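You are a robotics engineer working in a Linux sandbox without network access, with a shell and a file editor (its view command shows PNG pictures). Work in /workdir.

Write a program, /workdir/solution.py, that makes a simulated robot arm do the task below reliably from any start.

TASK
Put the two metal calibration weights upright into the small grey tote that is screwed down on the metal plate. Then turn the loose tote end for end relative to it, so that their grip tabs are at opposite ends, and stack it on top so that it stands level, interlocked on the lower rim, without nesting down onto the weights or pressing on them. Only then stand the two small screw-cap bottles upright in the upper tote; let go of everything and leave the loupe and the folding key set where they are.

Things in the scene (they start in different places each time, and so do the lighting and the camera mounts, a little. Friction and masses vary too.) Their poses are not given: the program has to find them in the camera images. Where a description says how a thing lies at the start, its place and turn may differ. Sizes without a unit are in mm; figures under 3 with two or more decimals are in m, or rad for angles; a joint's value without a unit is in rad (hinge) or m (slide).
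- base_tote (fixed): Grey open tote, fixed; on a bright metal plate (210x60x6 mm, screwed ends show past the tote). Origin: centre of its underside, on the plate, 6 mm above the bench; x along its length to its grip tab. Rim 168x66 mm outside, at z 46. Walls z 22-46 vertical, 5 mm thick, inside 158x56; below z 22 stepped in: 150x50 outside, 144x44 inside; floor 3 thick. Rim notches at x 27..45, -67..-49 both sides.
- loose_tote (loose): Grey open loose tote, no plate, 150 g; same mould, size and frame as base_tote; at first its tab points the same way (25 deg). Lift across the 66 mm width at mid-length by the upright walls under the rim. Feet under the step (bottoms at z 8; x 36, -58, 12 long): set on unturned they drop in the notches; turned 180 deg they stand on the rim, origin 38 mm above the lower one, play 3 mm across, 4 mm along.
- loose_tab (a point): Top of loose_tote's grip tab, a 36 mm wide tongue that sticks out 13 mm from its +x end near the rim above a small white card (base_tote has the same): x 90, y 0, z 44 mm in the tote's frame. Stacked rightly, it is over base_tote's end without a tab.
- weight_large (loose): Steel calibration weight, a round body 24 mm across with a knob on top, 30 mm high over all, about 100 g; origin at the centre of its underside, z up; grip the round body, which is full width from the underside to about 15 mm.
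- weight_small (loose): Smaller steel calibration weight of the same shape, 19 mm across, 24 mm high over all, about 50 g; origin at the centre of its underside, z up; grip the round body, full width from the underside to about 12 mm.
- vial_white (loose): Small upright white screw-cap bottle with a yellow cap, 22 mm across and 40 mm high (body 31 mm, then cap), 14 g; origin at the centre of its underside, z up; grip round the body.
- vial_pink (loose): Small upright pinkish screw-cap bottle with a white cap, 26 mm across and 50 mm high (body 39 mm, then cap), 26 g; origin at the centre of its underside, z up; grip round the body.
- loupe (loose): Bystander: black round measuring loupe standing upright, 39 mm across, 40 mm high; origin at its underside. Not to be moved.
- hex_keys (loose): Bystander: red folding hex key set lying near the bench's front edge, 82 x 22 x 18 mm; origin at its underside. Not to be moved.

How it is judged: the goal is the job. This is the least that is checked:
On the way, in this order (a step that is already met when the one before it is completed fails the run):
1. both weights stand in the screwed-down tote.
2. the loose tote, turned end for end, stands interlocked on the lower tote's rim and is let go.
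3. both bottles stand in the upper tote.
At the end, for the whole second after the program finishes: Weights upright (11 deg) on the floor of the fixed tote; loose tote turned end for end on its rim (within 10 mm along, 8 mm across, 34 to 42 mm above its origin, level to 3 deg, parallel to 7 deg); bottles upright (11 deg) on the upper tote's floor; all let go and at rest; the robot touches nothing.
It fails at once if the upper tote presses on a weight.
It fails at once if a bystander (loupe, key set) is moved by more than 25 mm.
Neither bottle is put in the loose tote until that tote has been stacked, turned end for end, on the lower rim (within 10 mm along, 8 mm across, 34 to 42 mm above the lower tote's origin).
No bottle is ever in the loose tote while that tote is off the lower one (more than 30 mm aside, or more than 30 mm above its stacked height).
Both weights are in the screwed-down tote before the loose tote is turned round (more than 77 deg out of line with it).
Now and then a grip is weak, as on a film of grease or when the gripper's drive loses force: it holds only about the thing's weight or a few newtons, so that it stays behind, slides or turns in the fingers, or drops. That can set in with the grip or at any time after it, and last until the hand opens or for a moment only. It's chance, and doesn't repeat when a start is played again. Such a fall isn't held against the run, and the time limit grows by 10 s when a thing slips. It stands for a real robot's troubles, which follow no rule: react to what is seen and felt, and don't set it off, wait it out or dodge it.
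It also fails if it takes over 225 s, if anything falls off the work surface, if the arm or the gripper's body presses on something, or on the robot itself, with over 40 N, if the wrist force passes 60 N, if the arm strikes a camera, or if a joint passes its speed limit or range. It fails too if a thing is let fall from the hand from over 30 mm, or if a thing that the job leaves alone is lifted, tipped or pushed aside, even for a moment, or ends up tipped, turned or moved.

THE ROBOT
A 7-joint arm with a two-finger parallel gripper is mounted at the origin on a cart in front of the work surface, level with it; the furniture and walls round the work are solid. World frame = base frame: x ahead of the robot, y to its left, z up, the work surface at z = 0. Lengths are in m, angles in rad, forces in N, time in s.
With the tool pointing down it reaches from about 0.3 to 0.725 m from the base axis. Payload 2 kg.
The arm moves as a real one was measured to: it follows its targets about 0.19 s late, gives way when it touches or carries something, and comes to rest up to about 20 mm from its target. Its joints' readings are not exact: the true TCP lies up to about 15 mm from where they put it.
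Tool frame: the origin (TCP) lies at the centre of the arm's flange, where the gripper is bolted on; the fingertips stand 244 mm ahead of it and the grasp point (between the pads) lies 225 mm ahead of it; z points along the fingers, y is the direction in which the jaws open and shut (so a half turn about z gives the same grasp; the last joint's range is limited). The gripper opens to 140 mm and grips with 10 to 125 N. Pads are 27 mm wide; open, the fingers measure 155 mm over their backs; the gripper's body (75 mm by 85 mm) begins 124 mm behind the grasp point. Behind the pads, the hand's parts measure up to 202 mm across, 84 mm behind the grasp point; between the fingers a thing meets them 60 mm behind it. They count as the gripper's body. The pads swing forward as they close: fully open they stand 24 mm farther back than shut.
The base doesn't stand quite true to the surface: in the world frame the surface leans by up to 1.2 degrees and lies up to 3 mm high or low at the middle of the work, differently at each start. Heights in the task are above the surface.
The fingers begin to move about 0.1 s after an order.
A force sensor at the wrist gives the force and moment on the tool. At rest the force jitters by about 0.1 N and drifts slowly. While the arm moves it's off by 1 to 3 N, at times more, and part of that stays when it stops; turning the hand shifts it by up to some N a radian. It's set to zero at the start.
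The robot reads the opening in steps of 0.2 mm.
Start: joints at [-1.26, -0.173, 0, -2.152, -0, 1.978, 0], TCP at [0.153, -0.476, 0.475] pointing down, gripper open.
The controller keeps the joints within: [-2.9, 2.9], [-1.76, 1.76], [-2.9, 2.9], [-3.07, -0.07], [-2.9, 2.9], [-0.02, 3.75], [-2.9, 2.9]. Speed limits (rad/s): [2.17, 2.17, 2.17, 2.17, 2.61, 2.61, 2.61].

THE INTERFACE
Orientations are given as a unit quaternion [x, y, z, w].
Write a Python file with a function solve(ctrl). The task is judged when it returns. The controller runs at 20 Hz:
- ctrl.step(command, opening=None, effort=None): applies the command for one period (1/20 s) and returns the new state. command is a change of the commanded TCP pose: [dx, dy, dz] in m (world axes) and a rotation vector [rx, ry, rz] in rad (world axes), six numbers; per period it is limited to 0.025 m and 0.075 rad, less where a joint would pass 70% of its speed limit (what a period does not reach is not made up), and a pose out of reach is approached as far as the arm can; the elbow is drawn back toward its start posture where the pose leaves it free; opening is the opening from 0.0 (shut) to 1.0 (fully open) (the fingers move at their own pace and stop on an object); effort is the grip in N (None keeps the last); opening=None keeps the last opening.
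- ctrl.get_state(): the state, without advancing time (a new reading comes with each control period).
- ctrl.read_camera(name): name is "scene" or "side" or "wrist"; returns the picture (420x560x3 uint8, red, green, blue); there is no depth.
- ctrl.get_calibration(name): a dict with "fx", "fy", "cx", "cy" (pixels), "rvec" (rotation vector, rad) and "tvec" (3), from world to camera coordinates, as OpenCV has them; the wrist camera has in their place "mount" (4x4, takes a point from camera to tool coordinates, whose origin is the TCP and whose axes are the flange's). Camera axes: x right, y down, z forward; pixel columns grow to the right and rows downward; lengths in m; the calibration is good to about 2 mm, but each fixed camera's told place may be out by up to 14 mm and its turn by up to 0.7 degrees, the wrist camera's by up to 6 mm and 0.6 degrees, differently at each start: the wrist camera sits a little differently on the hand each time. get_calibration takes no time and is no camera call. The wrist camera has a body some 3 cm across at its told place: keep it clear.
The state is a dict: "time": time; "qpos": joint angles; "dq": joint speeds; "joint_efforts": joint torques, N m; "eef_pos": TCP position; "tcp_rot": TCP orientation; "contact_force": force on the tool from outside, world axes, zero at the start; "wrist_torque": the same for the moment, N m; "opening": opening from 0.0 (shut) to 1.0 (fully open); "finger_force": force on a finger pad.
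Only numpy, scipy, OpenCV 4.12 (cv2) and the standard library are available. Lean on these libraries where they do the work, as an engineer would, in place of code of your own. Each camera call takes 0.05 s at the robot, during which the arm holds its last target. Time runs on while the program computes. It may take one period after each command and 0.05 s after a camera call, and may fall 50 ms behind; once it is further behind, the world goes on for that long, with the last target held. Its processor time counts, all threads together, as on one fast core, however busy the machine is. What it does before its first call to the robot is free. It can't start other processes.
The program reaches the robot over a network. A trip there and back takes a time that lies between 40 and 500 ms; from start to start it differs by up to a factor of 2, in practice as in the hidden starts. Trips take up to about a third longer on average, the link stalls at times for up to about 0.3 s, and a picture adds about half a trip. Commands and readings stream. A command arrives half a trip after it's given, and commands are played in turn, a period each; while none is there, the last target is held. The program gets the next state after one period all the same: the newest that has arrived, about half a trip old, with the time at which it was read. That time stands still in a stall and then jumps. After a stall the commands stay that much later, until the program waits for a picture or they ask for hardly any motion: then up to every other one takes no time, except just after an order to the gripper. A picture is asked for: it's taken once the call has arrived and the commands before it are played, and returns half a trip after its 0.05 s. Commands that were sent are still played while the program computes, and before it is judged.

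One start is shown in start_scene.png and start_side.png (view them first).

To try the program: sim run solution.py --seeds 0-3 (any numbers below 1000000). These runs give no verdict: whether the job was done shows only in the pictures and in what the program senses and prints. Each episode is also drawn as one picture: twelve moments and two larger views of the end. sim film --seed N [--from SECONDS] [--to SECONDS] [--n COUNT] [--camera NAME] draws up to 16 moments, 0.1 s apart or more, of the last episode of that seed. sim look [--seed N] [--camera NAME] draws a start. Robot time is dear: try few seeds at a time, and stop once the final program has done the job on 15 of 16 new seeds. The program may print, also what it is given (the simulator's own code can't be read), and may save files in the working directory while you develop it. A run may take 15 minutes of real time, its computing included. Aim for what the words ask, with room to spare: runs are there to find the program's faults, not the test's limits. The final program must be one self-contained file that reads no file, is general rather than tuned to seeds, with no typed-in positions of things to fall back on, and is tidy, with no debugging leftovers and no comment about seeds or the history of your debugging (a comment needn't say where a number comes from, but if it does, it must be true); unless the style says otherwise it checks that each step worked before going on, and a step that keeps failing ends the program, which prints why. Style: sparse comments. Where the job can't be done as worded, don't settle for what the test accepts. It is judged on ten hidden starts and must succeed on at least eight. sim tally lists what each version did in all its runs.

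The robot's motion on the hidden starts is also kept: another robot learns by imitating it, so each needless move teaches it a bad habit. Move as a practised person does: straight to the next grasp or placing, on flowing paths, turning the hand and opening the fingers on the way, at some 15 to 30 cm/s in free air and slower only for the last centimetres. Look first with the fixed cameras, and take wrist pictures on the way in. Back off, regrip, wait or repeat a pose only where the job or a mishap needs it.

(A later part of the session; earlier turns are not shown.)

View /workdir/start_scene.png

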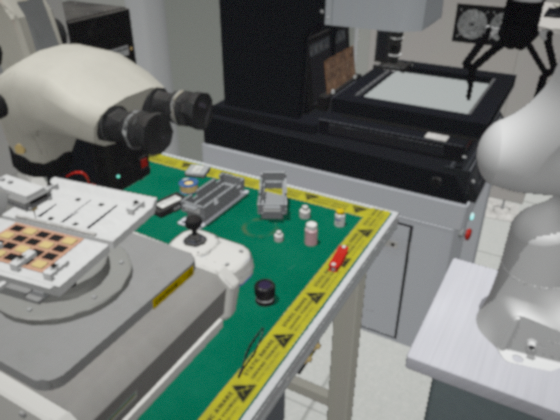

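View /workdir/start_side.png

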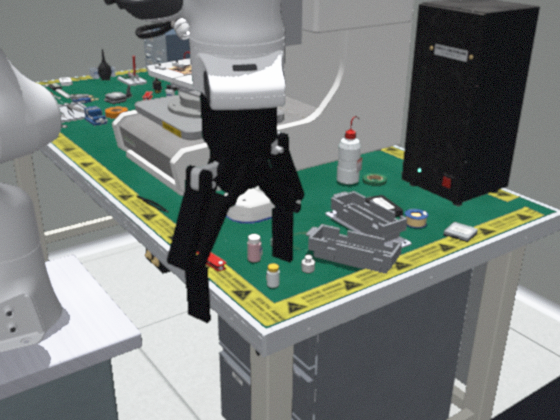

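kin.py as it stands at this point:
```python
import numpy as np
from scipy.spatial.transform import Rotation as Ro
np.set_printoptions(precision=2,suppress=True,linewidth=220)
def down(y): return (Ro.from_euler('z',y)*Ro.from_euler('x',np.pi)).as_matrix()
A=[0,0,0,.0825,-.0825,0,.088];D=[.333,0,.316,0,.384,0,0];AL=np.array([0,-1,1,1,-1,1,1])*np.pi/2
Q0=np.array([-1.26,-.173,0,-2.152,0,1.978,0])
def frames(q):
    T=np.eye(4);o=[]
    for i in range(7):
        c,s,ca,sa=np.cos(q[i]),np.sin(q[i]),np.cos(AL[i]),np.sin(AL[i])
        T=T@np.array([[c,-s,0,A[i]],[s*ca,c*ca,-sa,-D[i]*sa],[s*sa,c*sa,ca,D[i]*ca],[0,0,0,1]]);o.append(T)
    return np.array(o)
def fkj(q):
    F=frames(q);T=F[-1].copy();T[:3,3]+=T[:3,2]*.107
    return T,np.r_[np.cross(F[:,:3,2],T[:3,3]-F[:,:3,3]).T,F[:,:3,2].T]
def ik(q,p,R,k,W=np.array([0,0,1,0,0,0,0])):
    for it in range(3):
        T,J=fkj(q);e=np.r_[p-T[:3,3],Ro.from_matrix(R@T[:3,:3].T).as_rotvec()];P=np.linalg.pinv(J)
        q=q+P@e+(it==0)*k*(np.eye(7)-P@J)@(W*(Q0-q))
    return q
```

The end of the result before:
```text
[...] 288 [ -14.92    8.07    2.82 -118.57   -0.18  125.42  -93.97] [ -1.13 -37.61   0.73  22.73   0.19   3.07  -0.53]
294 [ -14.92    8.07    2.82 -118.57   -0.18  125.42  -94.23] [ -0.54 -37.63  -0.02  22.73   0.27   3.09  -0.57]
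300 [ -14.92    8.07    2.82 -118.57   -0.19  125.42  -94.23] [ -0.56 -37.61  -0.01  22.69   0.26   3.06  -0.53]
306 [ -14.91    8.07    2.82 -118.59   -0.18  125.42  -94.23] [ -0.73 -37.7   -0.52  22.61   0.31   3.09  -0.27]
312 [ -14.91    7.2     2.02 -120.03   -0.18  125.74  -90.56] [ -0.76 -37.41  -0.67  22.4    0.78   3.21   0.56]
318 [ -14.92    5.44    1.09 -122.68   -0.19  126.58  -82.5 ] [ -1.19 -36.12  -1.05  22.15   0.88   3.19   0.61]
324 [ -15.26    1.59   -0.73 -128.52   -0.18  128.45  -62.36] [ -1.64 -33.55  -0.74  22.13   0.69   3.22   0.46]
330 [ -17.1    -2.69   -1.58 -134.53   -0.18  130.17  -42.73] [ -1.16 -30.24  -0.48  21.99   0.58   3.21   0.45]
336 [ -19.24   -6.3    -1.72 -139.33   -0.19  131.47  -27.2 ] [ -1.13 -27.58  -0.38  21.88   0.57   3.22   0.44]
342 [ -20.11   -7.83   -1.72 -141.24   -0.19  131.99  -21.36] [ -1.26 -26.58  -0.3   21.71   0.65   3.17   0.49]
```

```bash
cd /workdir; cat > fit.py <<'E'
from kin import *
import pickle,glob,sys
from scipy.optimize import least_squares
MS=[4.97,.647,3.229,3.588,1.226,1.667,.7355+1.3]
COM=np.array([[.0039,.002,-.0476],[-.003,-.0287,.0035],[.0275,.039,-.0665],[-.053,.104,.027],[-.012,.041,-.038],[.06,-.014,-.01],[0.004,0,.14]])
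IN=[.01,.02,.025,.025,.025,.004,.01]
def dyn(q):
    F=frames(q);M=np.zeros((7,7));g=np.zeros(7)
    for i in range(7):
        c=F[i,:3,:3]@COM[i]+F[i,:3,3];Jv=np.cross(F[:,:3,2],c-F[:,:3,3]).T;Jw=F[:,:3,2].T.copy();Jv[:,i+1:]=0;Jw[:,i+1:]=0
        M+=MS[i]*Jv.T@Jv+IN[i]*Jw.T@Jw;g+=MS[i]*9.81*Jv[2]
    return M,g
def load(f):
    cal,log,pics=pickle.load(open(f,'rb'))
    P=[];y0=-1.26;yl=-1.26
    for p,y,s in log:
        y0+=np.clip(y-yl,-.075,.075);yl=y;P.append((p,y0))
    return P,[l[2] for l in log]
if __name__=='__main__':
  P,S=load(sorted(glob.glob('data/e_*'))[0])
  t=np.array([s['time'] for s in S]);Q=np.array([s['qpos'] for s in S]);V=np.array([s['dq'] for s in S]);TA=np.array([s['joint_efforts'] for s in S])
  brk=[0,64,108,152,206,290,344,len(S)]
  print([ (b,round(t[b]-t[b-1],2)) for b in range(1,len(t)) if t[b]-t[b-1]>.4])
  G=np.array([dyn(q)[1] for q in Q]);JJ=np.array([fkj(q)[1] for q in Q])
  off=np.concatenate([np.full(b-a,np.percentile(t[a:b]-.05*np.arange(a,b),70)) for a,b in zip(brk,brk[1:])])
  for k in [.03,.04,.05,.07]:
    # null drift keeps running in pauses
    tc=off+.05*np.arange(len(S));q=Q0.copy();TT=[];QD=[]
    for i,(p,y) in enumerate(P):
        if i:
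            n=int(round((tc[i]-tc[i-1])/.05))
            for j in range(1,n): q=ik(q,P[i-1][0],down(P[i-1][1]),k);TT.append(tc[i-1]+.05*j);QD.append(q)
        q=ik(q,p,down(y),k);TT.append(tc[i]);QD.append(q)
    QD=np.array(QD);TT=np.array(TT);seg=np.searchsorted(brk,np.arange(len(S)),'right')-1
    def res(x):
        d=x[:7][seg];qd=np.array([np.interp(t-d,TT,QD[:,j]) for j in range(7)]).T
        e=qd-Q;Kq=x[7:14];Dq=x[14:21];Kx=np.repeat(x[21:23],3);Dx=np.repeat(x[23:25],3)
        w=np.einsum('nij,nj->ni',JJ,e)*Kx-np.einsum('nij,nj->ni',JJ,V)*Dx
        return (Kq*e-Dq*V+np.einsum('nij,ni->nj',JJ,w)+G*x[25:32]+JJ[:,2]*x[32]+x[33:40]-TA).ravel()
    x0=np.r_[[.55]*7,40,30,50,25,35,25,10,4,6,5,5,3,2,1,750,15,37,2,np.ones(7),0,np.zeros(7)]
    r=least_squares(res,x0,loss='soft_l1',f_scale=.2);x=r.x
    print(k,r.cost,np.median(abs(r.fun.reshape(-1,7)),0));print(x[:7],x[7:14],x[14:21],x[21:25],x[25:33],x[33:],sep='\n')
E
python3 fit.py
```

```text
[(64, np.float64(2.38)), (108, np.float64(0.88)), (152, np.float64(0.85)), (206, np.float64(0.86)), (290, np.float64(0.85)), (344, np.float64(1.53))]
0.03 62.26983327303604 [0.11 0.06 0.16 0.06 0.07 0.04 0.08]
[0.54 0.57 0.57 0.57 0.55 0.67 0.54]
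[23.   41.14 21.7  23.87 28.96 27.27 11.49]
[ 2.23  8.07 -1.47  5.37  0.05  3.41  1.41]
[270.93   5.7   30.7    0.93]
[9489.97    1.      0.95    0.95   -0.72    0.3     3.86   -1.27]
[-0.76  0.49  0.02  0.68  0.99  1.89  0.06]
0.04 67.53003589720439 [0.14 0.06 0.19 0.06 0.1  0.04 0.1 ]
[0.55 0.57 0.57 0.57 0.56 0.67 0.54]
[14.93 40.78 13.36 23.61 21.8  27.47 10.23]
[ 1.71  8.   -3.35  5.32 -3.14  3.42  1.17]
[283.23   6.24  31.54   0.99]
[-14722.45      0.99      0.94      0.92     -0.81      0.3     -11.44      0.29]
[-0.91  0.83  0.19  0.81  1.04  1.74  0.06]
0.05 72.0777969425256 [0.16 0.06 0.21 0.06 0.11 0.04 0.11]
[0.55 0.57 0.57 0.57 0.56 0.67 0.55]
[12.09 40.96 10.7  23.45 17.41 27.31  9.09]
[ 1.57  8.06 -3.97  5.22 -5.25  3.47  0.98]
[282.19   6.54  31.65   1.01]
[-18549.        0.98      0.92      0.9      -0.95      0.26    -24.5       1.17]
[-0.95  1.04  0.23  0.83  1.11  1.79  0.06]
0.07 78.14024482803273 [0.17 0.06 0.21 0.07 0.11 0.04 0.12]
[0.55 0.56 0.57 0.57 0.57 0.67 0.55]
[ 9.92 41.41  8.82 23.2  12.64 26.96  7.59]
[ 1.74  8.17 -4.52  5.06 -8.12  3.56  0.75]
[275.03   6.86  31.61   1.01]
[3420.67    0.97    0.9     0.89   -1.31    0.17  -42.6     1.74]
[-0.98  1.2   0.26  0.83  1.3   1.97  0.06]
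```

```bash
cd /workdir; python3 - <<'E'
s=open('fit.py').read()
s=s.replace("for k in [.03,.04,.05,.07]:","for k,W in [(k,np.array(W)) for W in ([0,0,1,0,0,0,0],[0,1,1,1,1,1,0],[0,0,1,0,1,0,0]) for k in [.03,.05,.08]]:")
s=s.replace("q=ik(q,P[i-1][0],down(P[i-1][1]),k);TT","TT").replace("q=ik(q,p,down(y),k)","q=ik(q,p,down(y),k,W)").replace("G*x[25:32]","G*x[25:32]*[0,1,1,1,1,1,0]").replace("print(k,","print(k,W,")
open('fit.py','w').write(s)
E
python3 fit.py
```

```text
[(64, np.float64(2.38)), (108, np.float64(0.88)), (152, np.float64(0.85)), (206, np.float64(0.86)), (290, np.float64(0.85)), (344, np.float64(1.53))]
0.03 [0 0 1 0 0 0 0] 108.03678251658947 [0.39 0.06 0.36 0.06 0.07 0.04 0.08]
[0.56 0.55 0.58 0.58 0.56 0.67 0.55]
[ -7.67  43.32 -17.03  24.57  21.03  26.58  12.45]
[ -9.08   8.12 -15.68   4.58  -5.94   3.8    1.39]
[274.73   5.55  38.38   0.94]
[-5807.72     0.98     1.25     0.91    -2.48     0.16  3575.28     1.  ]
[-1.16  1.12  0.68  0.56  1.92  2.09  0.05]
0.05 [0 0 1 0 0 0 0] 51.34826771594234 [0.11 0.06 0.11 0.07 0.05 0.03 0.08]
[0.54 0.57 0.57 0.57 0.55 0.66 0.54]
[26.98 42.02 24.88 24.84 33.01 27.57 12.92]
[4.77 8.36 2.24 5.9  0.93 3.25 1.69]
[258.79   5.6   25.53   0.89]
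[  2857.78      0.98      1.09      0.92     -0.38      0.33 -17387.46      0.4 ]
[-0.73  0.82  0.01  0.84  0.81  1.67  0.03]
0.08 [0 0 1 0 0 0 0] 69.19502703002065 [0.12 0.06 0.16 0.06 0.11 0.04 0.1 ]
[0.55 0.57 0.57 0.57 0.57 0.67 0.54]
[13.88 40.32 11.92 23.38 18.02 28.12 10.89]
[ 3.63  8.01 -2.42  5.47 -5.79  3.45  1.32]
[286.92   6.07  30.38   0.9 ]
[ -7938.2       0.98      0.95      0.9      -1.07      0.31 -12717.86      1.16]
[-0.95  0.98  0.22  0.89  1.18  1.63  0.05]
0.03 [0 1 1 1 1 1 0] 95.53436261783972 [0.23 0.06 0.33 0.09 0.08 0.04 0.08]
[0.54 0.53 0.56 0.57 0.56 0.67 0.53]
[50.36 47.2  17.46 26.89 30.97 24.69 12.85]
[ 1.63  9.23 -5.97  5.54 -0.65  3.65  1.74]
[186.96   5.09  23.92   0.75]
[-42145.52      0.94      1.35      0.83     -1.49     -0.27   4945.98      5.9 ]
[-0.02  2.14 -0.1   0.5   1.41  2.88  0.04]
0.05 [0 1 1 1 1 1 0] 54.93332369679871 [0.09 0.06 0.12 0.06 0.07 0.03 0.09]
[0.54 0.58 0.57 0.57 0.56 0.67 0.54]
[22.91 40.76 20.29 24.2  28.55 28.03 12.65]
[ 5.18  8.14  0.73  5.82 -0.92  3.28  1.62]
[275.04   5.75  27.36   0.91]
[-14798.97      0.99      1.        0.92     -0.32      0.38   2821.49     -0.07]
[-0.81  0.69  0.1   0.87  0.79  1.56  0.03]
0.08 [0 1 1 1 1 1 0] 72.98601949181307 [0.13 0.06 0.16 0.06 0.11 0.04 0.11]
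[0.55 0.57 0.57 0.57 0.57 0.67 0.54]
[12.27 39.92 11.23 22.99 15.12 28.09 10.27]
[ 3.46  7.93 -2.72  5.35 -7.42  3.49  1.21]
[290.54   6.33  31.2    0.92]
[-8769.45     0.98     0.9      0.9     -1.28     0.31  -269.9      0.66]
[-0.97  0.89  0.24  0.88  1.29  1.69  0.05]
0.03 [0 0 1 0 1 0 0] 102.40876375243377 [0.31 0.06 0.37 0.08 0.08 0.04 0.08]
[0.55 0.53 0.57 0.57 0.55 0.67 0.54]
[41.45 46.19  4.77 26.5  27.47 24.84 12.49]
[-1.17  8.98 -9.75  5.31 -2.37  3.71  1.65]
[207.41   5.51  28.23   0.85]
[  65.83    0.95    1.34    0.85   -1.76   -0.18 8594.43    5.02]
[-0.1   1.97  0.13  0.47  1.55  2.71  0.04]
0.05 [0 0 1 0 1 0 0] 53.82482466512539 [0.1  0.06 0.12 0.06 0.06 0.03 0.09]
[0.54 0.57 0.57 0.57 0.56 0.66 0.54]
[24.06 41.12 21.22 24.42 29.85 27.87 12.7 ]
[ 5.15  8.2   0.92  5.85 -0.35  3.26  1.63]
[270.67   5.77  26.85   0.92]
[-8314.91     0.99     1.02     0.92    -0.3      0.37  2370.75     0.17]
[-0.79  0.75  0.08  0.86  0.77  1.57  0.03]
0.08 [0 0 1 0 1 0 0] 71.73223309899622 [0.13 0.06 0.16 0.06 0.12 0.04 0.11]
[0.55 0.57 0.57 0.57 0.57 0.67 0.54]
[12.69 40.03 11.37 23.1  16.01 28.11 10.45]
[ 3.51  7.95 -2.7   5.38 -6.9   3.48  1.24]
[289.84   6.25  31.02   0.92]
[ 9643.29     0.98     0.91     0.9     -1.19     0.31 -4823.05     0.83]
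[-0.96  0.92  0.24  0.88  1.24  1.67  0.05]
```

```bash
cd /workdir; cat > ex2.py <<'E'
import numpy as np, cv2, pickle, time
def solve(ctrl):
    cal={n:ctrl.get_calibration(n) for n in ['scene','side','wrist']}
    s=ctrl.get_state(); log=[]; pics=[]
    P=[np.array([0.153,-0.476,0.475]),-1.26]
    def step(p,y,o=None):
        d=np.r_[p-P[0],0,0,y-P[1]]; P[0]=p;P[1]=y
        s=ctrl.step(d,opening=o); log.append((p.copy(),y,s))
    def move(p,y,T,o=None,w=14):
        p0,y0=P[0].copy(),P[1];n=int(T*20)
        for i in range(1,n+1):
            u=i/n;u=u*u*(3-2*u); step(p0+(np.array(p)-p0)*u,y0+(y-y0)*u,o)
        for i in range(w): step(P[0],P[1])
    def pic(n='wrist'):
        a=ctrl.get_state(); im=ctrl.read_camera(n); b=ctrl.get_state(); pics.append((n,im,a,b))
    pic('scene');pic('side')
    move([.5,-.12,.52],0,2.5);pic();pic('side')
    rng=np.random.default_rng(int(cal['side']['tvec'][0]*1e6)%1000)
    for k in range(7):
        p=np.array([rng.uniform(.38,.68),rng.uniform(-.24,-.05),.41]);y=np.clip(P[1]+rng.uniform(-1.4,1.4),-1.9,1.5)
        move(p,y,1.6,[.3,.45,.6,.2,.7,.35,.14][k],w=12);pic()
        move(p+np.r_[rng.normal(0,.008,2),-.07],y,1.2,w=12);pic()
        move(P[0]+rng.normal(0,.008,3)*[1,1,.4]+[0,0,.004],y+rng.normal(0,.04),.6,w=16)
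    pic()
    pickle.dump((cal,log,pics),open('data/e_%d.pkl'%int(time.time()*1000),'wb'))
E
sim run ex2.py --seeds 2-3
```

```text
seed 2: ran (56.82 s)
  peaks (forces smoothed over 0.04 s; joint_speed as a share of its limit): {'wrist_N': 0.95, 'joint_speed': 0.41}
seed 3: ran (56.76 s, 0.05 s of it while the program computed)
  peaks (forces smoothed over 0.04 s; joint_speed as a share of its limit): {'wrist_N': 1.07, 'joint_speed': 0.36}
seed 2 drawn, picture: /workdir/pics/film_6_2.png
seed 3 drawn, picture: /workdir/pics/film_6_3.png
2 run
```

```bash
cd /workdir; cat > fit2.py <<'E'
from fit import *
DT=.025
def prep(f):
    P,S=load(f)
    cal,log,pics=pickle.load(open(f,'rb'))
    t=np.array([s['time'] for s in S]);Q=np.array([s['qpos'] for s in S]);V=np.array([s['dq'] for s in S])
    brk=sorted(set([0]+[int(np.searchsorted(t,b['time']-1e-6)) for n,im,a,b in pics]+[len(S)]))
    q=Q0.copy();QD=[]
    for p,y in P: q=ik(q,p,down(y),.05);QD.append(q)
    QD=np.array(QD);segs=[]
    for a,b in zip(brk,brk[1:]):
        if b-a<10: continue
        off=np.percentile(t[a:b]-.05*np.arange(a,b),70);tc=off+.05*np.arange(a,b)
        nxt=b if b<len(S) else b-1
        tt=np.r_[t[a:b],t[nxt]];qq=np.r_[Q[a:b],Q[nxt][None]];vv=np.r_[V[a:b],V[nxt][None]]
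        ts=np.arange(tt[0],min(tt[-1],t[b-1]+1.0)+DT,DT);qs=np.array([np.interp(ts,tt,qq[:,j]) for j in range(7)]).T
        d=[dyn(q) for q in qs]
        w=1/(1+np.interp(ts,tt,np.linalg.norm(vv,axis=1))/.05);w[(ts>t[b-1])&(ts<ts[-1]-.1)]=0;w[-4:]*=3
        segs.append(dict(ts=ts,qs=qs,w=w,M=np.array([x[0] for x in d]),G=np.array([x[1] for x in d]),J=np.array([fkj(q)[1] for q in qs]),tc=np.r_[tc[0]-.05,tc],QD=np.r_[QD[max(a-1,0)][None],QD[a:b]]))
    return segs
names=dict(Kq=[40,30,50,25,35,25,10],Dq=[4,6,5,5,3,2,1],Kx=[400,15],Dx=[37,2],F=[1,1,1,1,.8,.7,.5],b=[0]*7,g=[0,0,0,0],arm=[.1],Fl=[0,0])
x0=np.concatenate(list(names.values())).astype(float);NP=len(x0)
def sim(X,s,dl):
    B=len(X);Kq,Dq,Kx,Dx,F,b,g,arm,Fl=np.split(X,np.cumsum([len(v) for v in names.values()])[:-1],1)
    Kx=np.repeat(Kx,3,1);Dx=np.repeat(Dx,3,1);I=np.eye(7)
    q=np.tile(s['qs'][0],(B,1));v=q*0;f=q*0;out=[q]
    QD=np.stack([np.interp(s['ts'][:,None]+DT-dl,s['tc'],s['QD'][:,j]) for j in range(7)],-1)
    for i in range(len(s['ts'])-1):
        J=s['J'][i];K=(J.T*Kx[:,None])@J+I*Kq[:,None];D=(J.T*Dx[:,None])@J+I*Dq[:,None];M=s['M'][i]+I*arm[:,None]
        G=s['G'][i];bias=b+g[:,:1]*J[2]*10;bias[:,1]+=g[:,1]*G[1]*.1;bias[:,3]+=g[:,2]*G[3]*.1;bias[:,2]+=g[:,3]*G[2]*.1
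        FF=F.copy();FF[:,1]+=Fl[:,0]*.1*(abs(G[1])-30);FF[:,3]+=Fl[:,1]*.1*(abs(G[3])-23)
        A=M/DT+D+DT*K;r=(M@v[...,None])[...,0]/DT+(K@(QD[i]-q)[...,None])[...,0]+bias
        for it in range(4):
            for j in range(7):
                z=r[:,j]-(A[:,j]*v).sum(1)+A[:,j,j]*v[:,j]
                v[:,j]=(z-np.clip(z,-FF[:,j],FF[:,j])*.997)/A[:,j,j]
        q=q+DT*v;out.append(q)
    return np.array(out)
def tip(s,e):
    c=np.einsum('nij,nbj->nbi',s['J'],e);return np.concatenate([c[...,:3]+np.cross(c[...,3:],[0,0,-.225]),c[...,3:]*.15,e*.05],-1)*1000
if __name__=='__main__':
  fs=sorted(glob.glob('data/e_*'));segs=sum([prep(f) for f in [fs[0]]+fs[2:]],[])
  x=x0.copy();dl=np.array([.5]*len(segs))
  for k,s in enumerate(segs):
    c=np.arange(.2,.8,.02);e=tip(s,sim(np.tile(x,(len(c),1)),s,c)-s['qs'][:,None]);dl[k]=c[(e**2).sum((0,2)).argmin()]
  print(dl)
  sc=np.maximum(abs(x0),.5)
  for it in range(10):
    n=NP+len(segs);H=np.zeros((n,n));gr=np.zeros(n);cost=0;E=[]
    for k,s in enumerate(segs):
        X=np.tile(x,(NP+2,1));X[1:NP+1]+=np.diag(sc*.02);d=np.full(NP+2,dl[k]);d[-1]+=.01
        e=tip(s,sim(X,s,d)-s['qs'][:,None]);E.append(e[-1,0,:6]);e=e*s['w'][:,None,None]
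        r=e[:,0].ravel();Jm=(e[:,1:]-e[:,:1]).transpose(0,2,1).reshape(len(r),-1);w=1/np.sqrt(1+r*r)
        ix=np.r_[:NP,NP+k];H[np.ix_(ix,ix)]+=(Jm.T*w)@Jm;gr[ix]+=Jm.T@(w*r);cost+=(1/w-1).sum()
    H[:NP,:NP]+=np.eye(NP)*.01;gr[:NP]+=.01*(x-x0)/(sc*.02)
    st=-np.linalg.solve(H+np.diag(np.diag(H))*.002+np.eye(n)*1e-3,gr);x+=st[:NP]*sc*.02;dl+=np.clip(st[NP:],-3,3)*.01
    print(it,round(cost),np.sqrt((np.array(E)**2).mean(0)),flush=True)
  i=0
  for k,v in names.items(): print(k,x[i:i+len(v)]);i+=len(v)
  print(dl);print(np.array(E));np.save('x.npy',x)
E
time python3 fit2.py
```

```text
[0.56 0.56 0.6  0.58 0.58 0.68 0.8  0.56 0.52 0.46 0.58 0.5  0.58 0.46 0.54 0.44 0.58 0.48 0.6  0.44 0.62 0.46 0.6  0.54 0.52 0.46 0.6  0.48 0.6  0.44 0.64 0.52 0.62 0.5  0.58 0.58 0.58 0.46 0.66]
0 10502 [1.17 0.91 5.8  0.5  0.68 0.42]
1 2448 [0.93 0.57 1.53 0.28 0.31 0.21]
2 929 [0.59 0.55 0.54 0.3  0.25 0.18]
3 713 [0.49 0.52 0.31 0.3  0.24 0.17]
4 670 [0.47 0.53 0.28 0.3  0.25 0.17]
5 657 [0.47 0.52 0.28 0.29 0.24 0.17]
6 651 [0.47 0.52 0.28 0.3  0.25 0.17]
7 647 [0.47 0.52 0.28 0.3  0.25 0.17]
8 646 [0.47 0.52 0.28 0.3  0.25 0.17]
9 645 [0.47 0.52 0.28 0.3  0.25 0.17]
Kq [15.89 23.64 22.34 20.57 27.96 21.12  8.84]
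Dq [4.34 6.2  9.8  5.53 2.43 2.44 1.18]
Kx [395.23  14.18]
Dx [43.31  2.22]
F [0.63 0.99 0.49 0.86 0.75 0.66 0.51]
b [ 0.08  0.05 -0.03 -0.01  0.12  0.11 -0.04]
g [-0.19 -0.15 -0.1  -0.13]
arm [0.08]
Fl [0.15 0.05]
[0.54 0.57 0.56 0.55 0.56 0.64 0.54 0.53 0.52 0.52 0.54 0.55 0.56 0.53 0.49 0.51 0.53 0.53 0.55 0.5  0.53 0.52 0.55 0.52 0.51 0.53 0.53 0.54 0.54 0.51 0.58 0.58 0.54 0.55 0.52 0.64 0.52 0.53 0.5 ]
[[-0.58  0.48  0.73  0.45  0.19  0.51]
 [-0.4   0.09  0.01 -0.02  0.31 -0.02]
 [ 0.02  1.01 -0.03  0.86 -0.19  0.01]
 [ 0.02  0.56  0.02  0.43  0.2   0.03]
 [ 0.28 -0.62  0.5  -0.31 -0.02 -0.06]
 [-0.62 -0.38 -0.04  0.21  0.21 -0.58]
 [ 0.01  0.3  -0.11  0.16  0.07 -0.01]
 [ 0.27 -0.5   0.44 -0.18  0.01  0.29]
 [ 0.36  0.4   0.26  0.18 -0.19 -0.06]
 [ 0.15 -0.16  0.05 -0.1   0.1   0.1 ]
 [ 0.24 -0.06 -0.03 -0.01  0.11  0.29]
 [-0.12  0.15 -0.07  0.11  0.13 -0.02]
 [ 0.31 -0.19  0.09  0.06 -0.25 -0.07]
 [ 0.23  0.67  0.21  0.53 -0.01  0.08]
 [ 1.04 -0.12  0.4   0.09 -0.28 -0.04]
 [ 0.71  0.01  0.46  0.02 -0.19  0.08]
 [ 1.33 -0.26  0.45 -0.22 -0.4   0.01]
 [ 1.   -0.46  0.6  -0.19 -0.36  0.03]
 [ 0.5  -0.99  0.38 -0.6  -0.5   0.04]
 [ 0.57 -0.03  0.35 -0.03 -0.15 -0.04]
 [ 0.38 -0.01  0.16 -0.07 -0.09 -0.03]
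 [-0.07 -0.33  0.03  0.01  0.06 -0.08]
 [ 0.11  0.51 -0.08 -0.   -0.01  0.16]
 [ 0.25 -0.46  0.45 -0.19  0.01  0.26]
 [ 0.03  1.47 -0.07  1.02 -0.16  0.02]
 [-0.57 -0.08 -0.   -0.14  0.45 -0.05]
 [-0.46 -0.39 -0.26 -0.01  0.1  -0.17]
 [-0.23  0.77 -0.12  0.24  0.37  0.12]
 [ 0.04  0.3  -0.25  0.16  0.28 -0.03]
 [-0.43  0.87  0.03  0.32  0.37  0.01]
 [-0.04 -0.94 -0.09  0.07  0.18 -0.26]
 [ 0.04  0.28  0.33  0.06  0.18 -0.06]
 [-0.14  0.01 -0.05  0.04  0.07  0.02]
 [-0.5  -0.02  0.08  0.14  0.4  -0.01]
 [-0.17  0.34 -0.22  0.08  0.27 -0.08]
 [-0.51  0.2  -0.12  0.15  0.42 -0.01]
 [-0.03  0.52 -0.01  0.01  0.02 -0.16]
 [-0.58 -0.25 -0.15  0.09  0.4  -0.09]
 [-0.61 -0.47 -0.31  0.06  0.25 -0.16]]

real	0m21.959s
user	1m14.578s
sys	0m0.136s
```

```bash
cd /workdir; python3 -c "
import cv2,numpy as np,pickle,glob
fs=sorted(glob.glob('data/e_*'))
D=[pickle.load(open(f,'rb'))[2] for f in fs]
I=[D[2][i][1] for i in [2,4,5,7,9,11]]+[D[3][i][1] for i in [2,4,5,7,9,11]]
cv2.imwrite('pics/a.png',np.vstack([np.hstack(I[i:i+3]) for i in range(0,12,3)])[...,::-1])
z=lambda im,f=3:cv2.resize(im,None,fx=f,fy=f,interpolation=cv2.INTER_CUBIC)
cv2.imwrite('pics/b.png',z(D[1][7][1])[...,::-1])
"
```

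View /workdir/pics/a.png

View /workdir/pics/b.png

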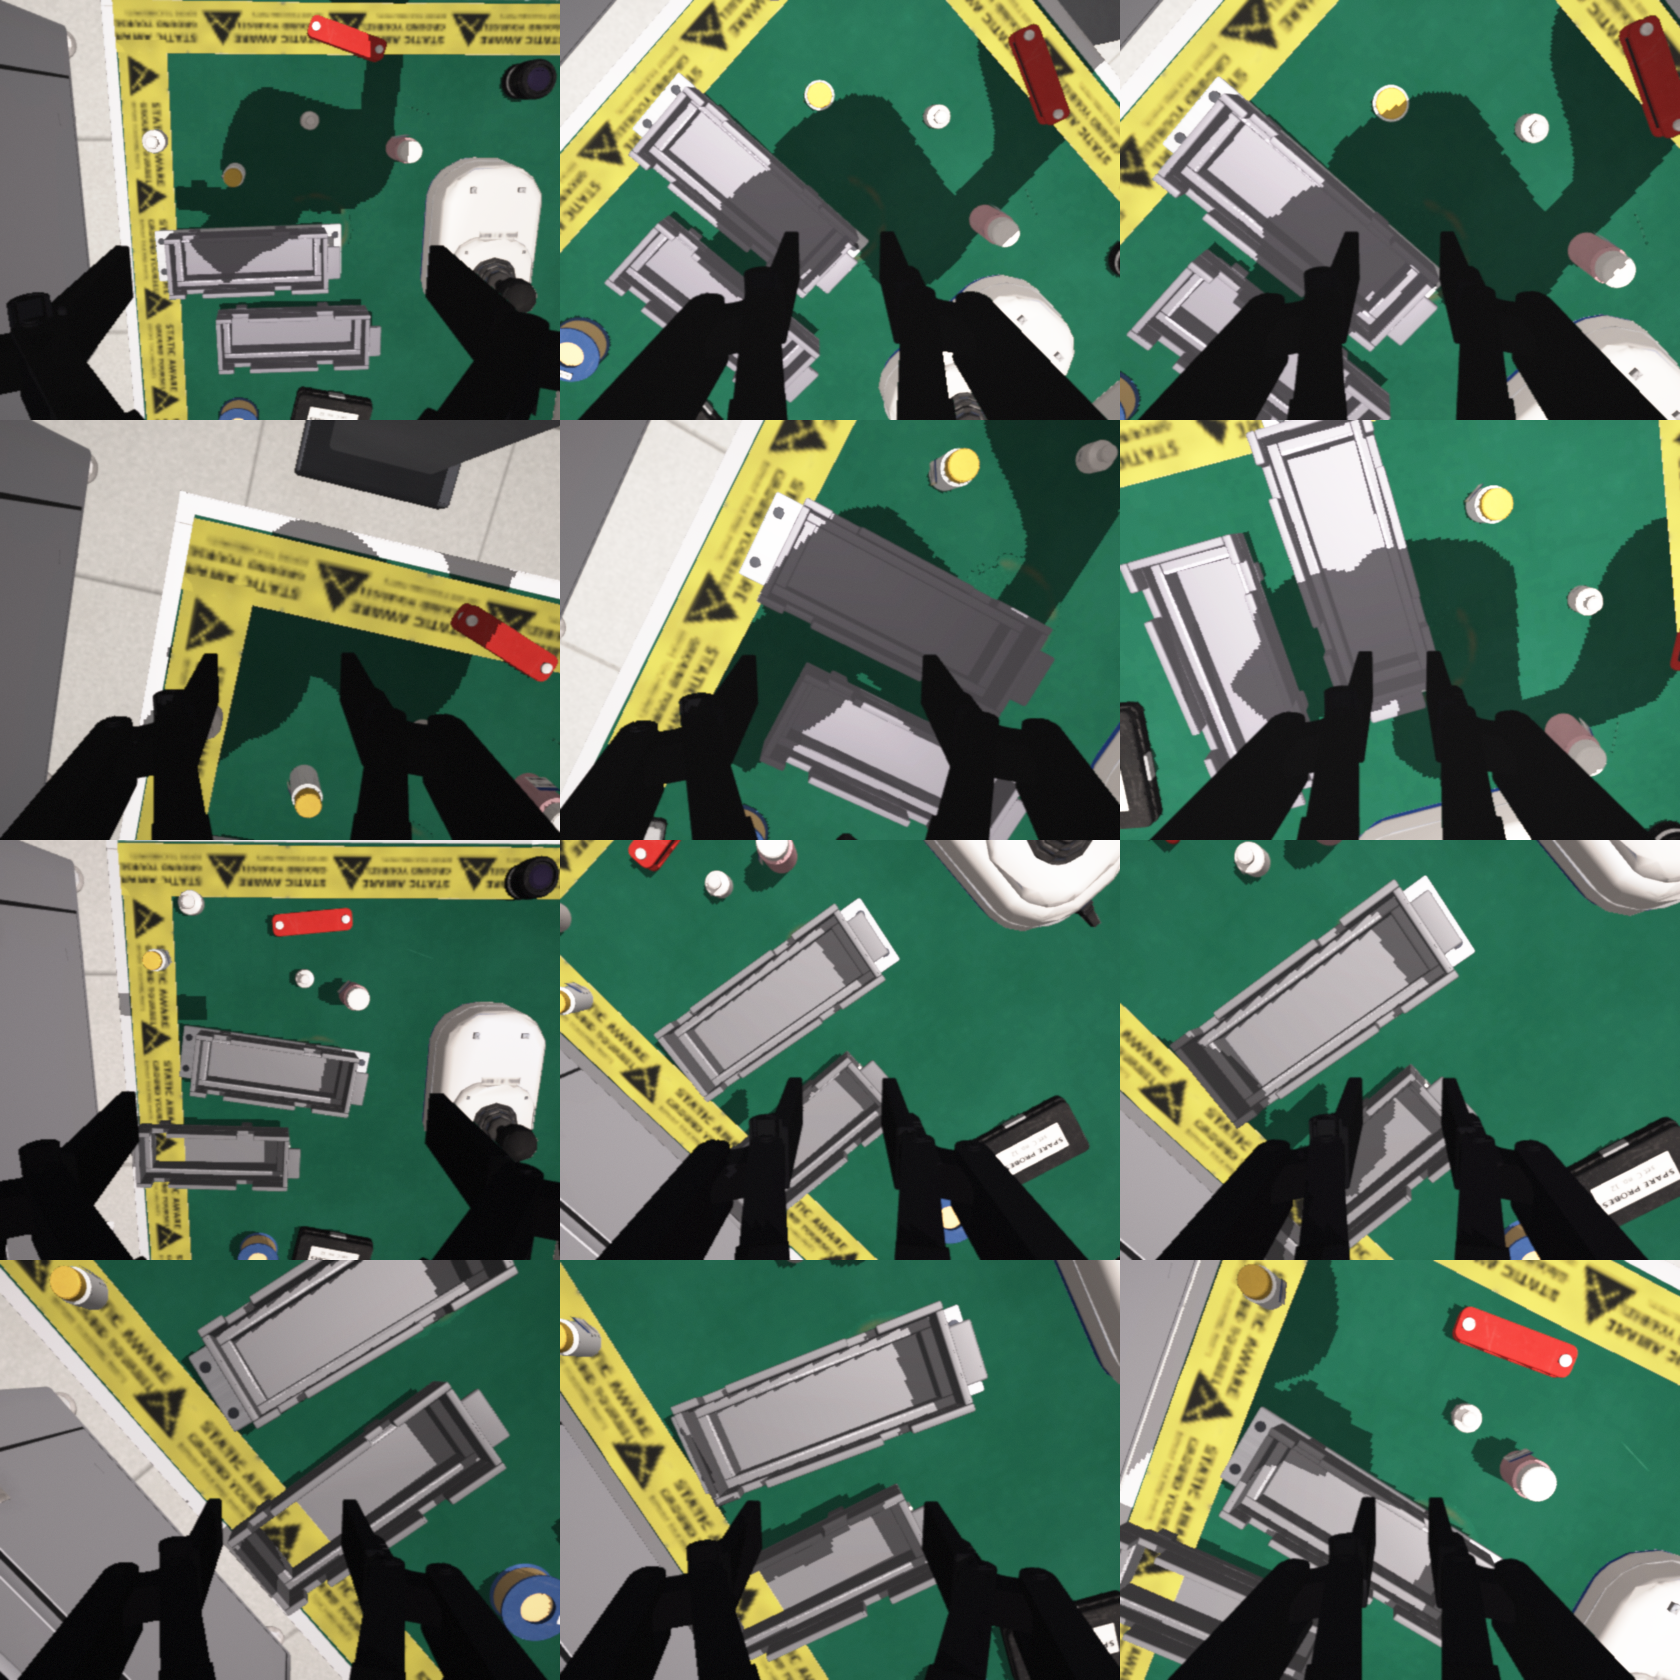

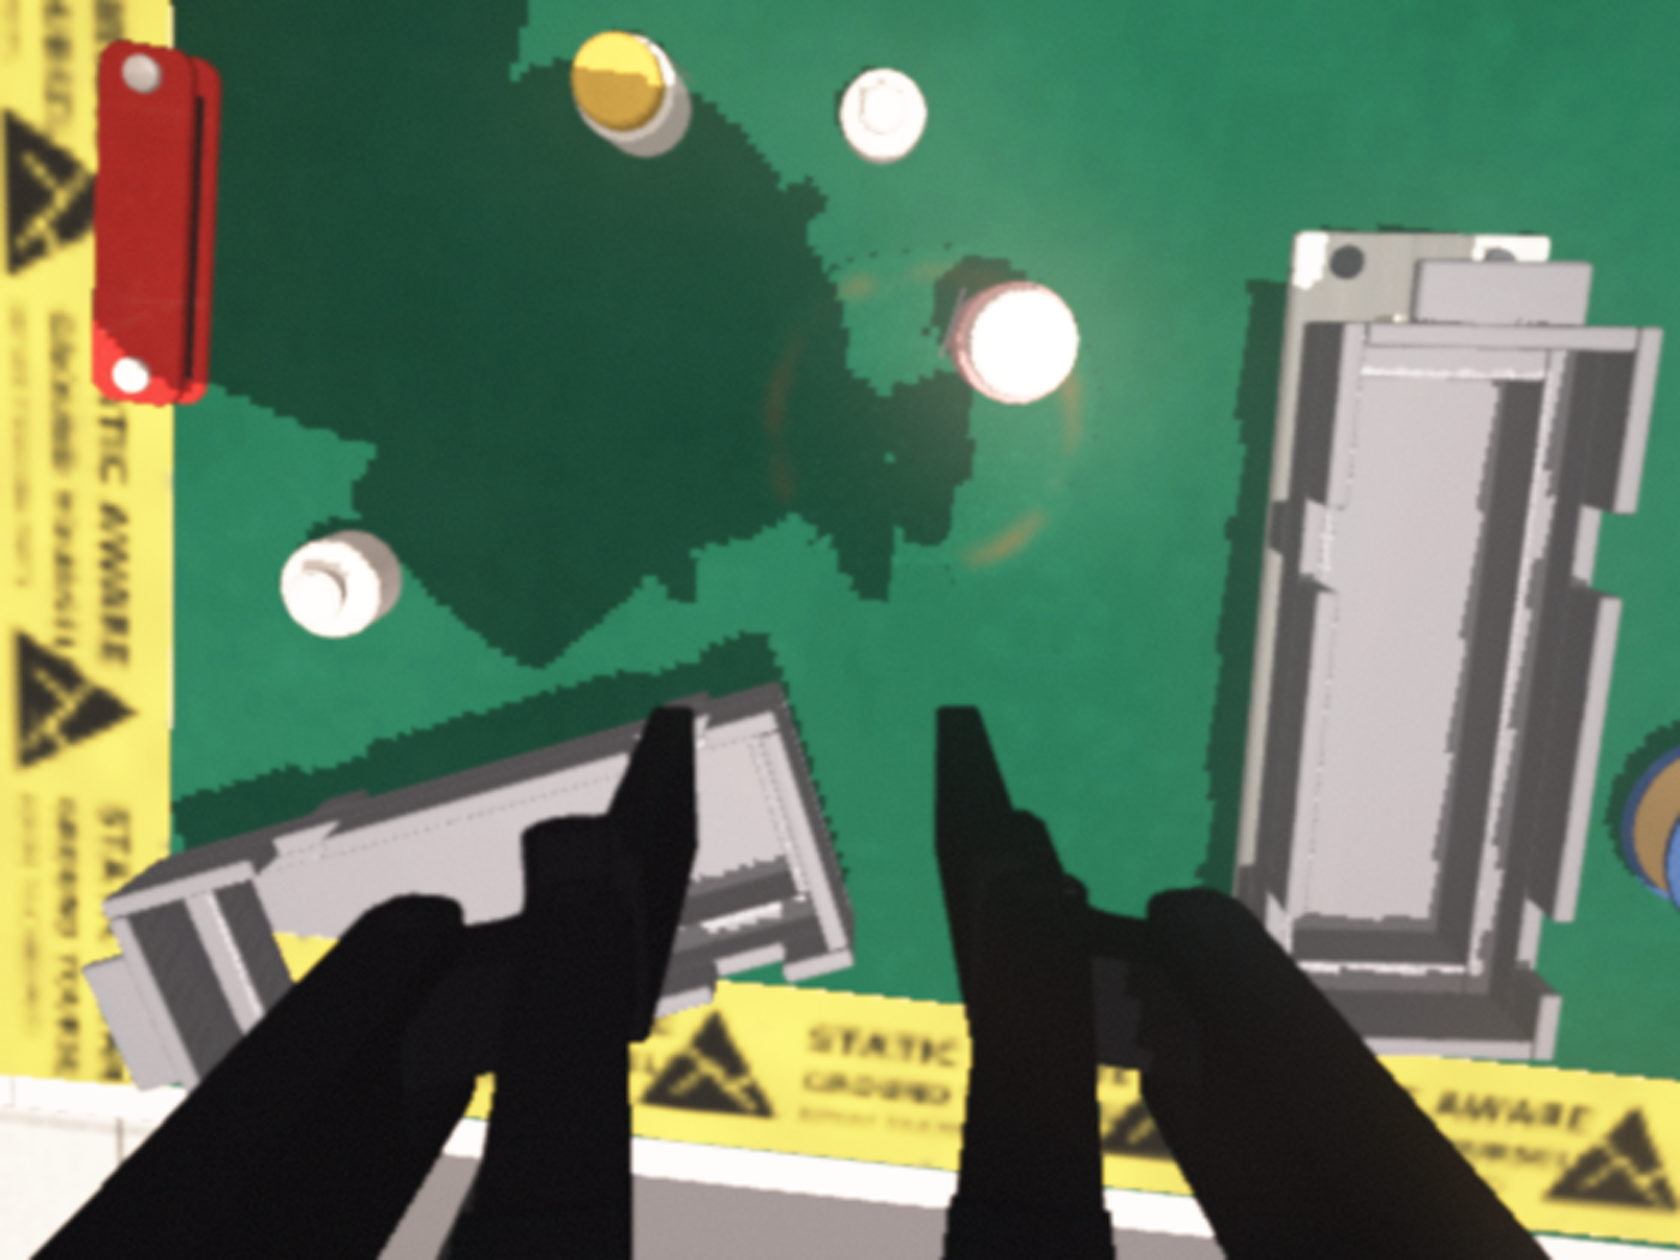

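```bash
cd /workdir; python3 - <<'E'
s=open('ex2.py').read()
a=s.index("    move([.5,-.12,.52]");b=s.index("    pickle.dump")
s=s[:a]+"    move([.49,-.115,.52],0,2.2,w=12);pic()\n"+s[b:].replace("e_%d.pkl'%int(time.time()*1000)","s_%d.pkl'%int(time.time()*1000)")
open('ex3.py','w').write(s)
E
sim run ex3.py --seeds 4-15 | grep -v -e peaks -e drawn; python3 -c "
import cv2,numpy as np,pickle,glob
I=[pickle.load(open(f,'rb'))[2][2][1] for f in sorted(glob.glob('data/s_*'))]
cv2.imwrite('pics/a.png',np.vstack([np.hstack(I[i:i+3]) for i in range(0,12,3)])[...,::-1])
D=[pickle.load(open(f,'rb'))[2] for f in sorted(glob.glob('data/e_*'))]
z=lambda im,x,y:cv2.resize(im[y-45:y+45,x-45:x+45],None,fx=4,fy=4,interpolation=cv2.INTER_CUBIC)
J=[z(D[0][10][1],403,250),z(D[0][10][1],510,265),z(D[0][10][1],185,192),z(D[1][10][1],476,372),z(D[1][10][1],495,320),z(D[1][5][1],328,360),z(D[1][10][1],335,228),z(D[2][9][1],515,45)]
cv2.imwrite('pics/b.png',np.vstack([np.hstack(J[:4]),np.hstack(J[4:])])[...,::-1])
"
```

View /workdir/pics/a.png

View /workdir/pics/b.png

```text
seed 4: ran (6.03 s)
seed 5: ran (6.11 s)
seed 6: ran (5.87 s)
seed 7: ran (5.7 s)
seed 8: ran (6.94 s)
seed 9: ran (6.34 s)
seed 10: ran (5.71 s)
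seed 11: ran (5.92 s)
seed 12: ran (6.1 s)
seed 13: ran (6.3 s)
seed 14: ran (6.56 s)
seed 15: ran (6.32 s)
12 run
```

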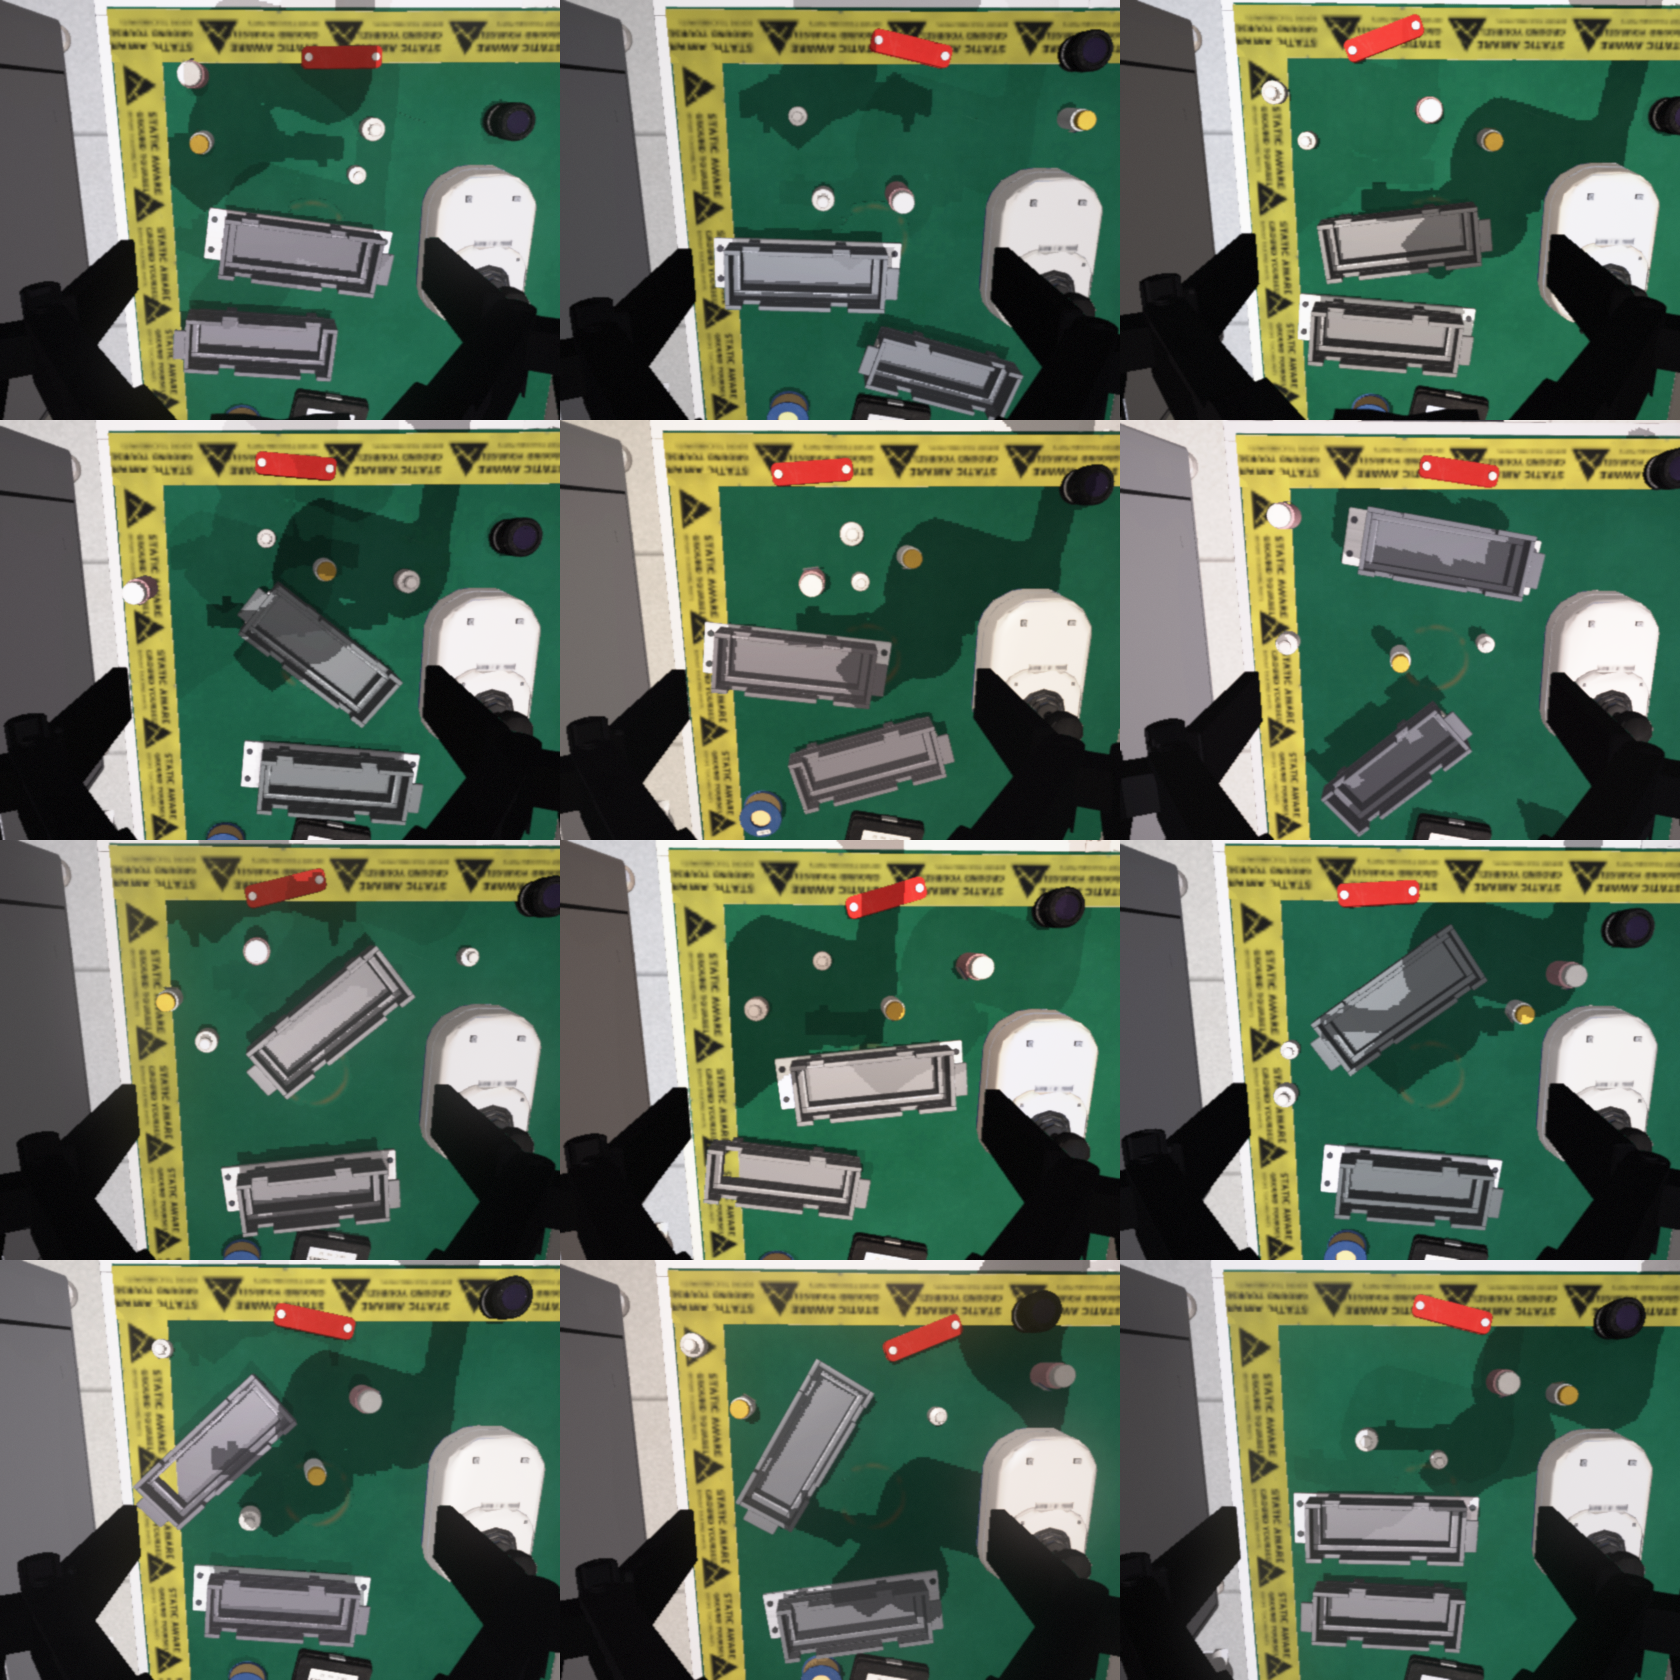

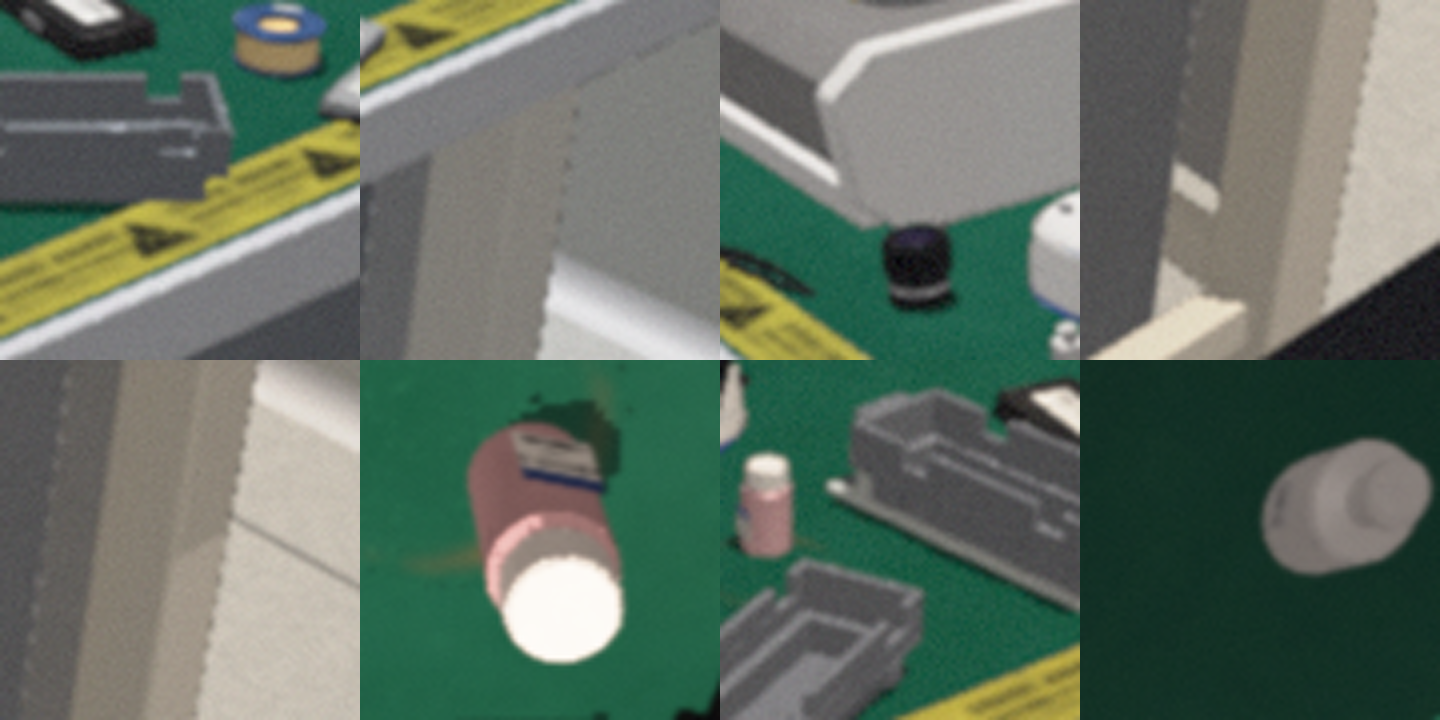

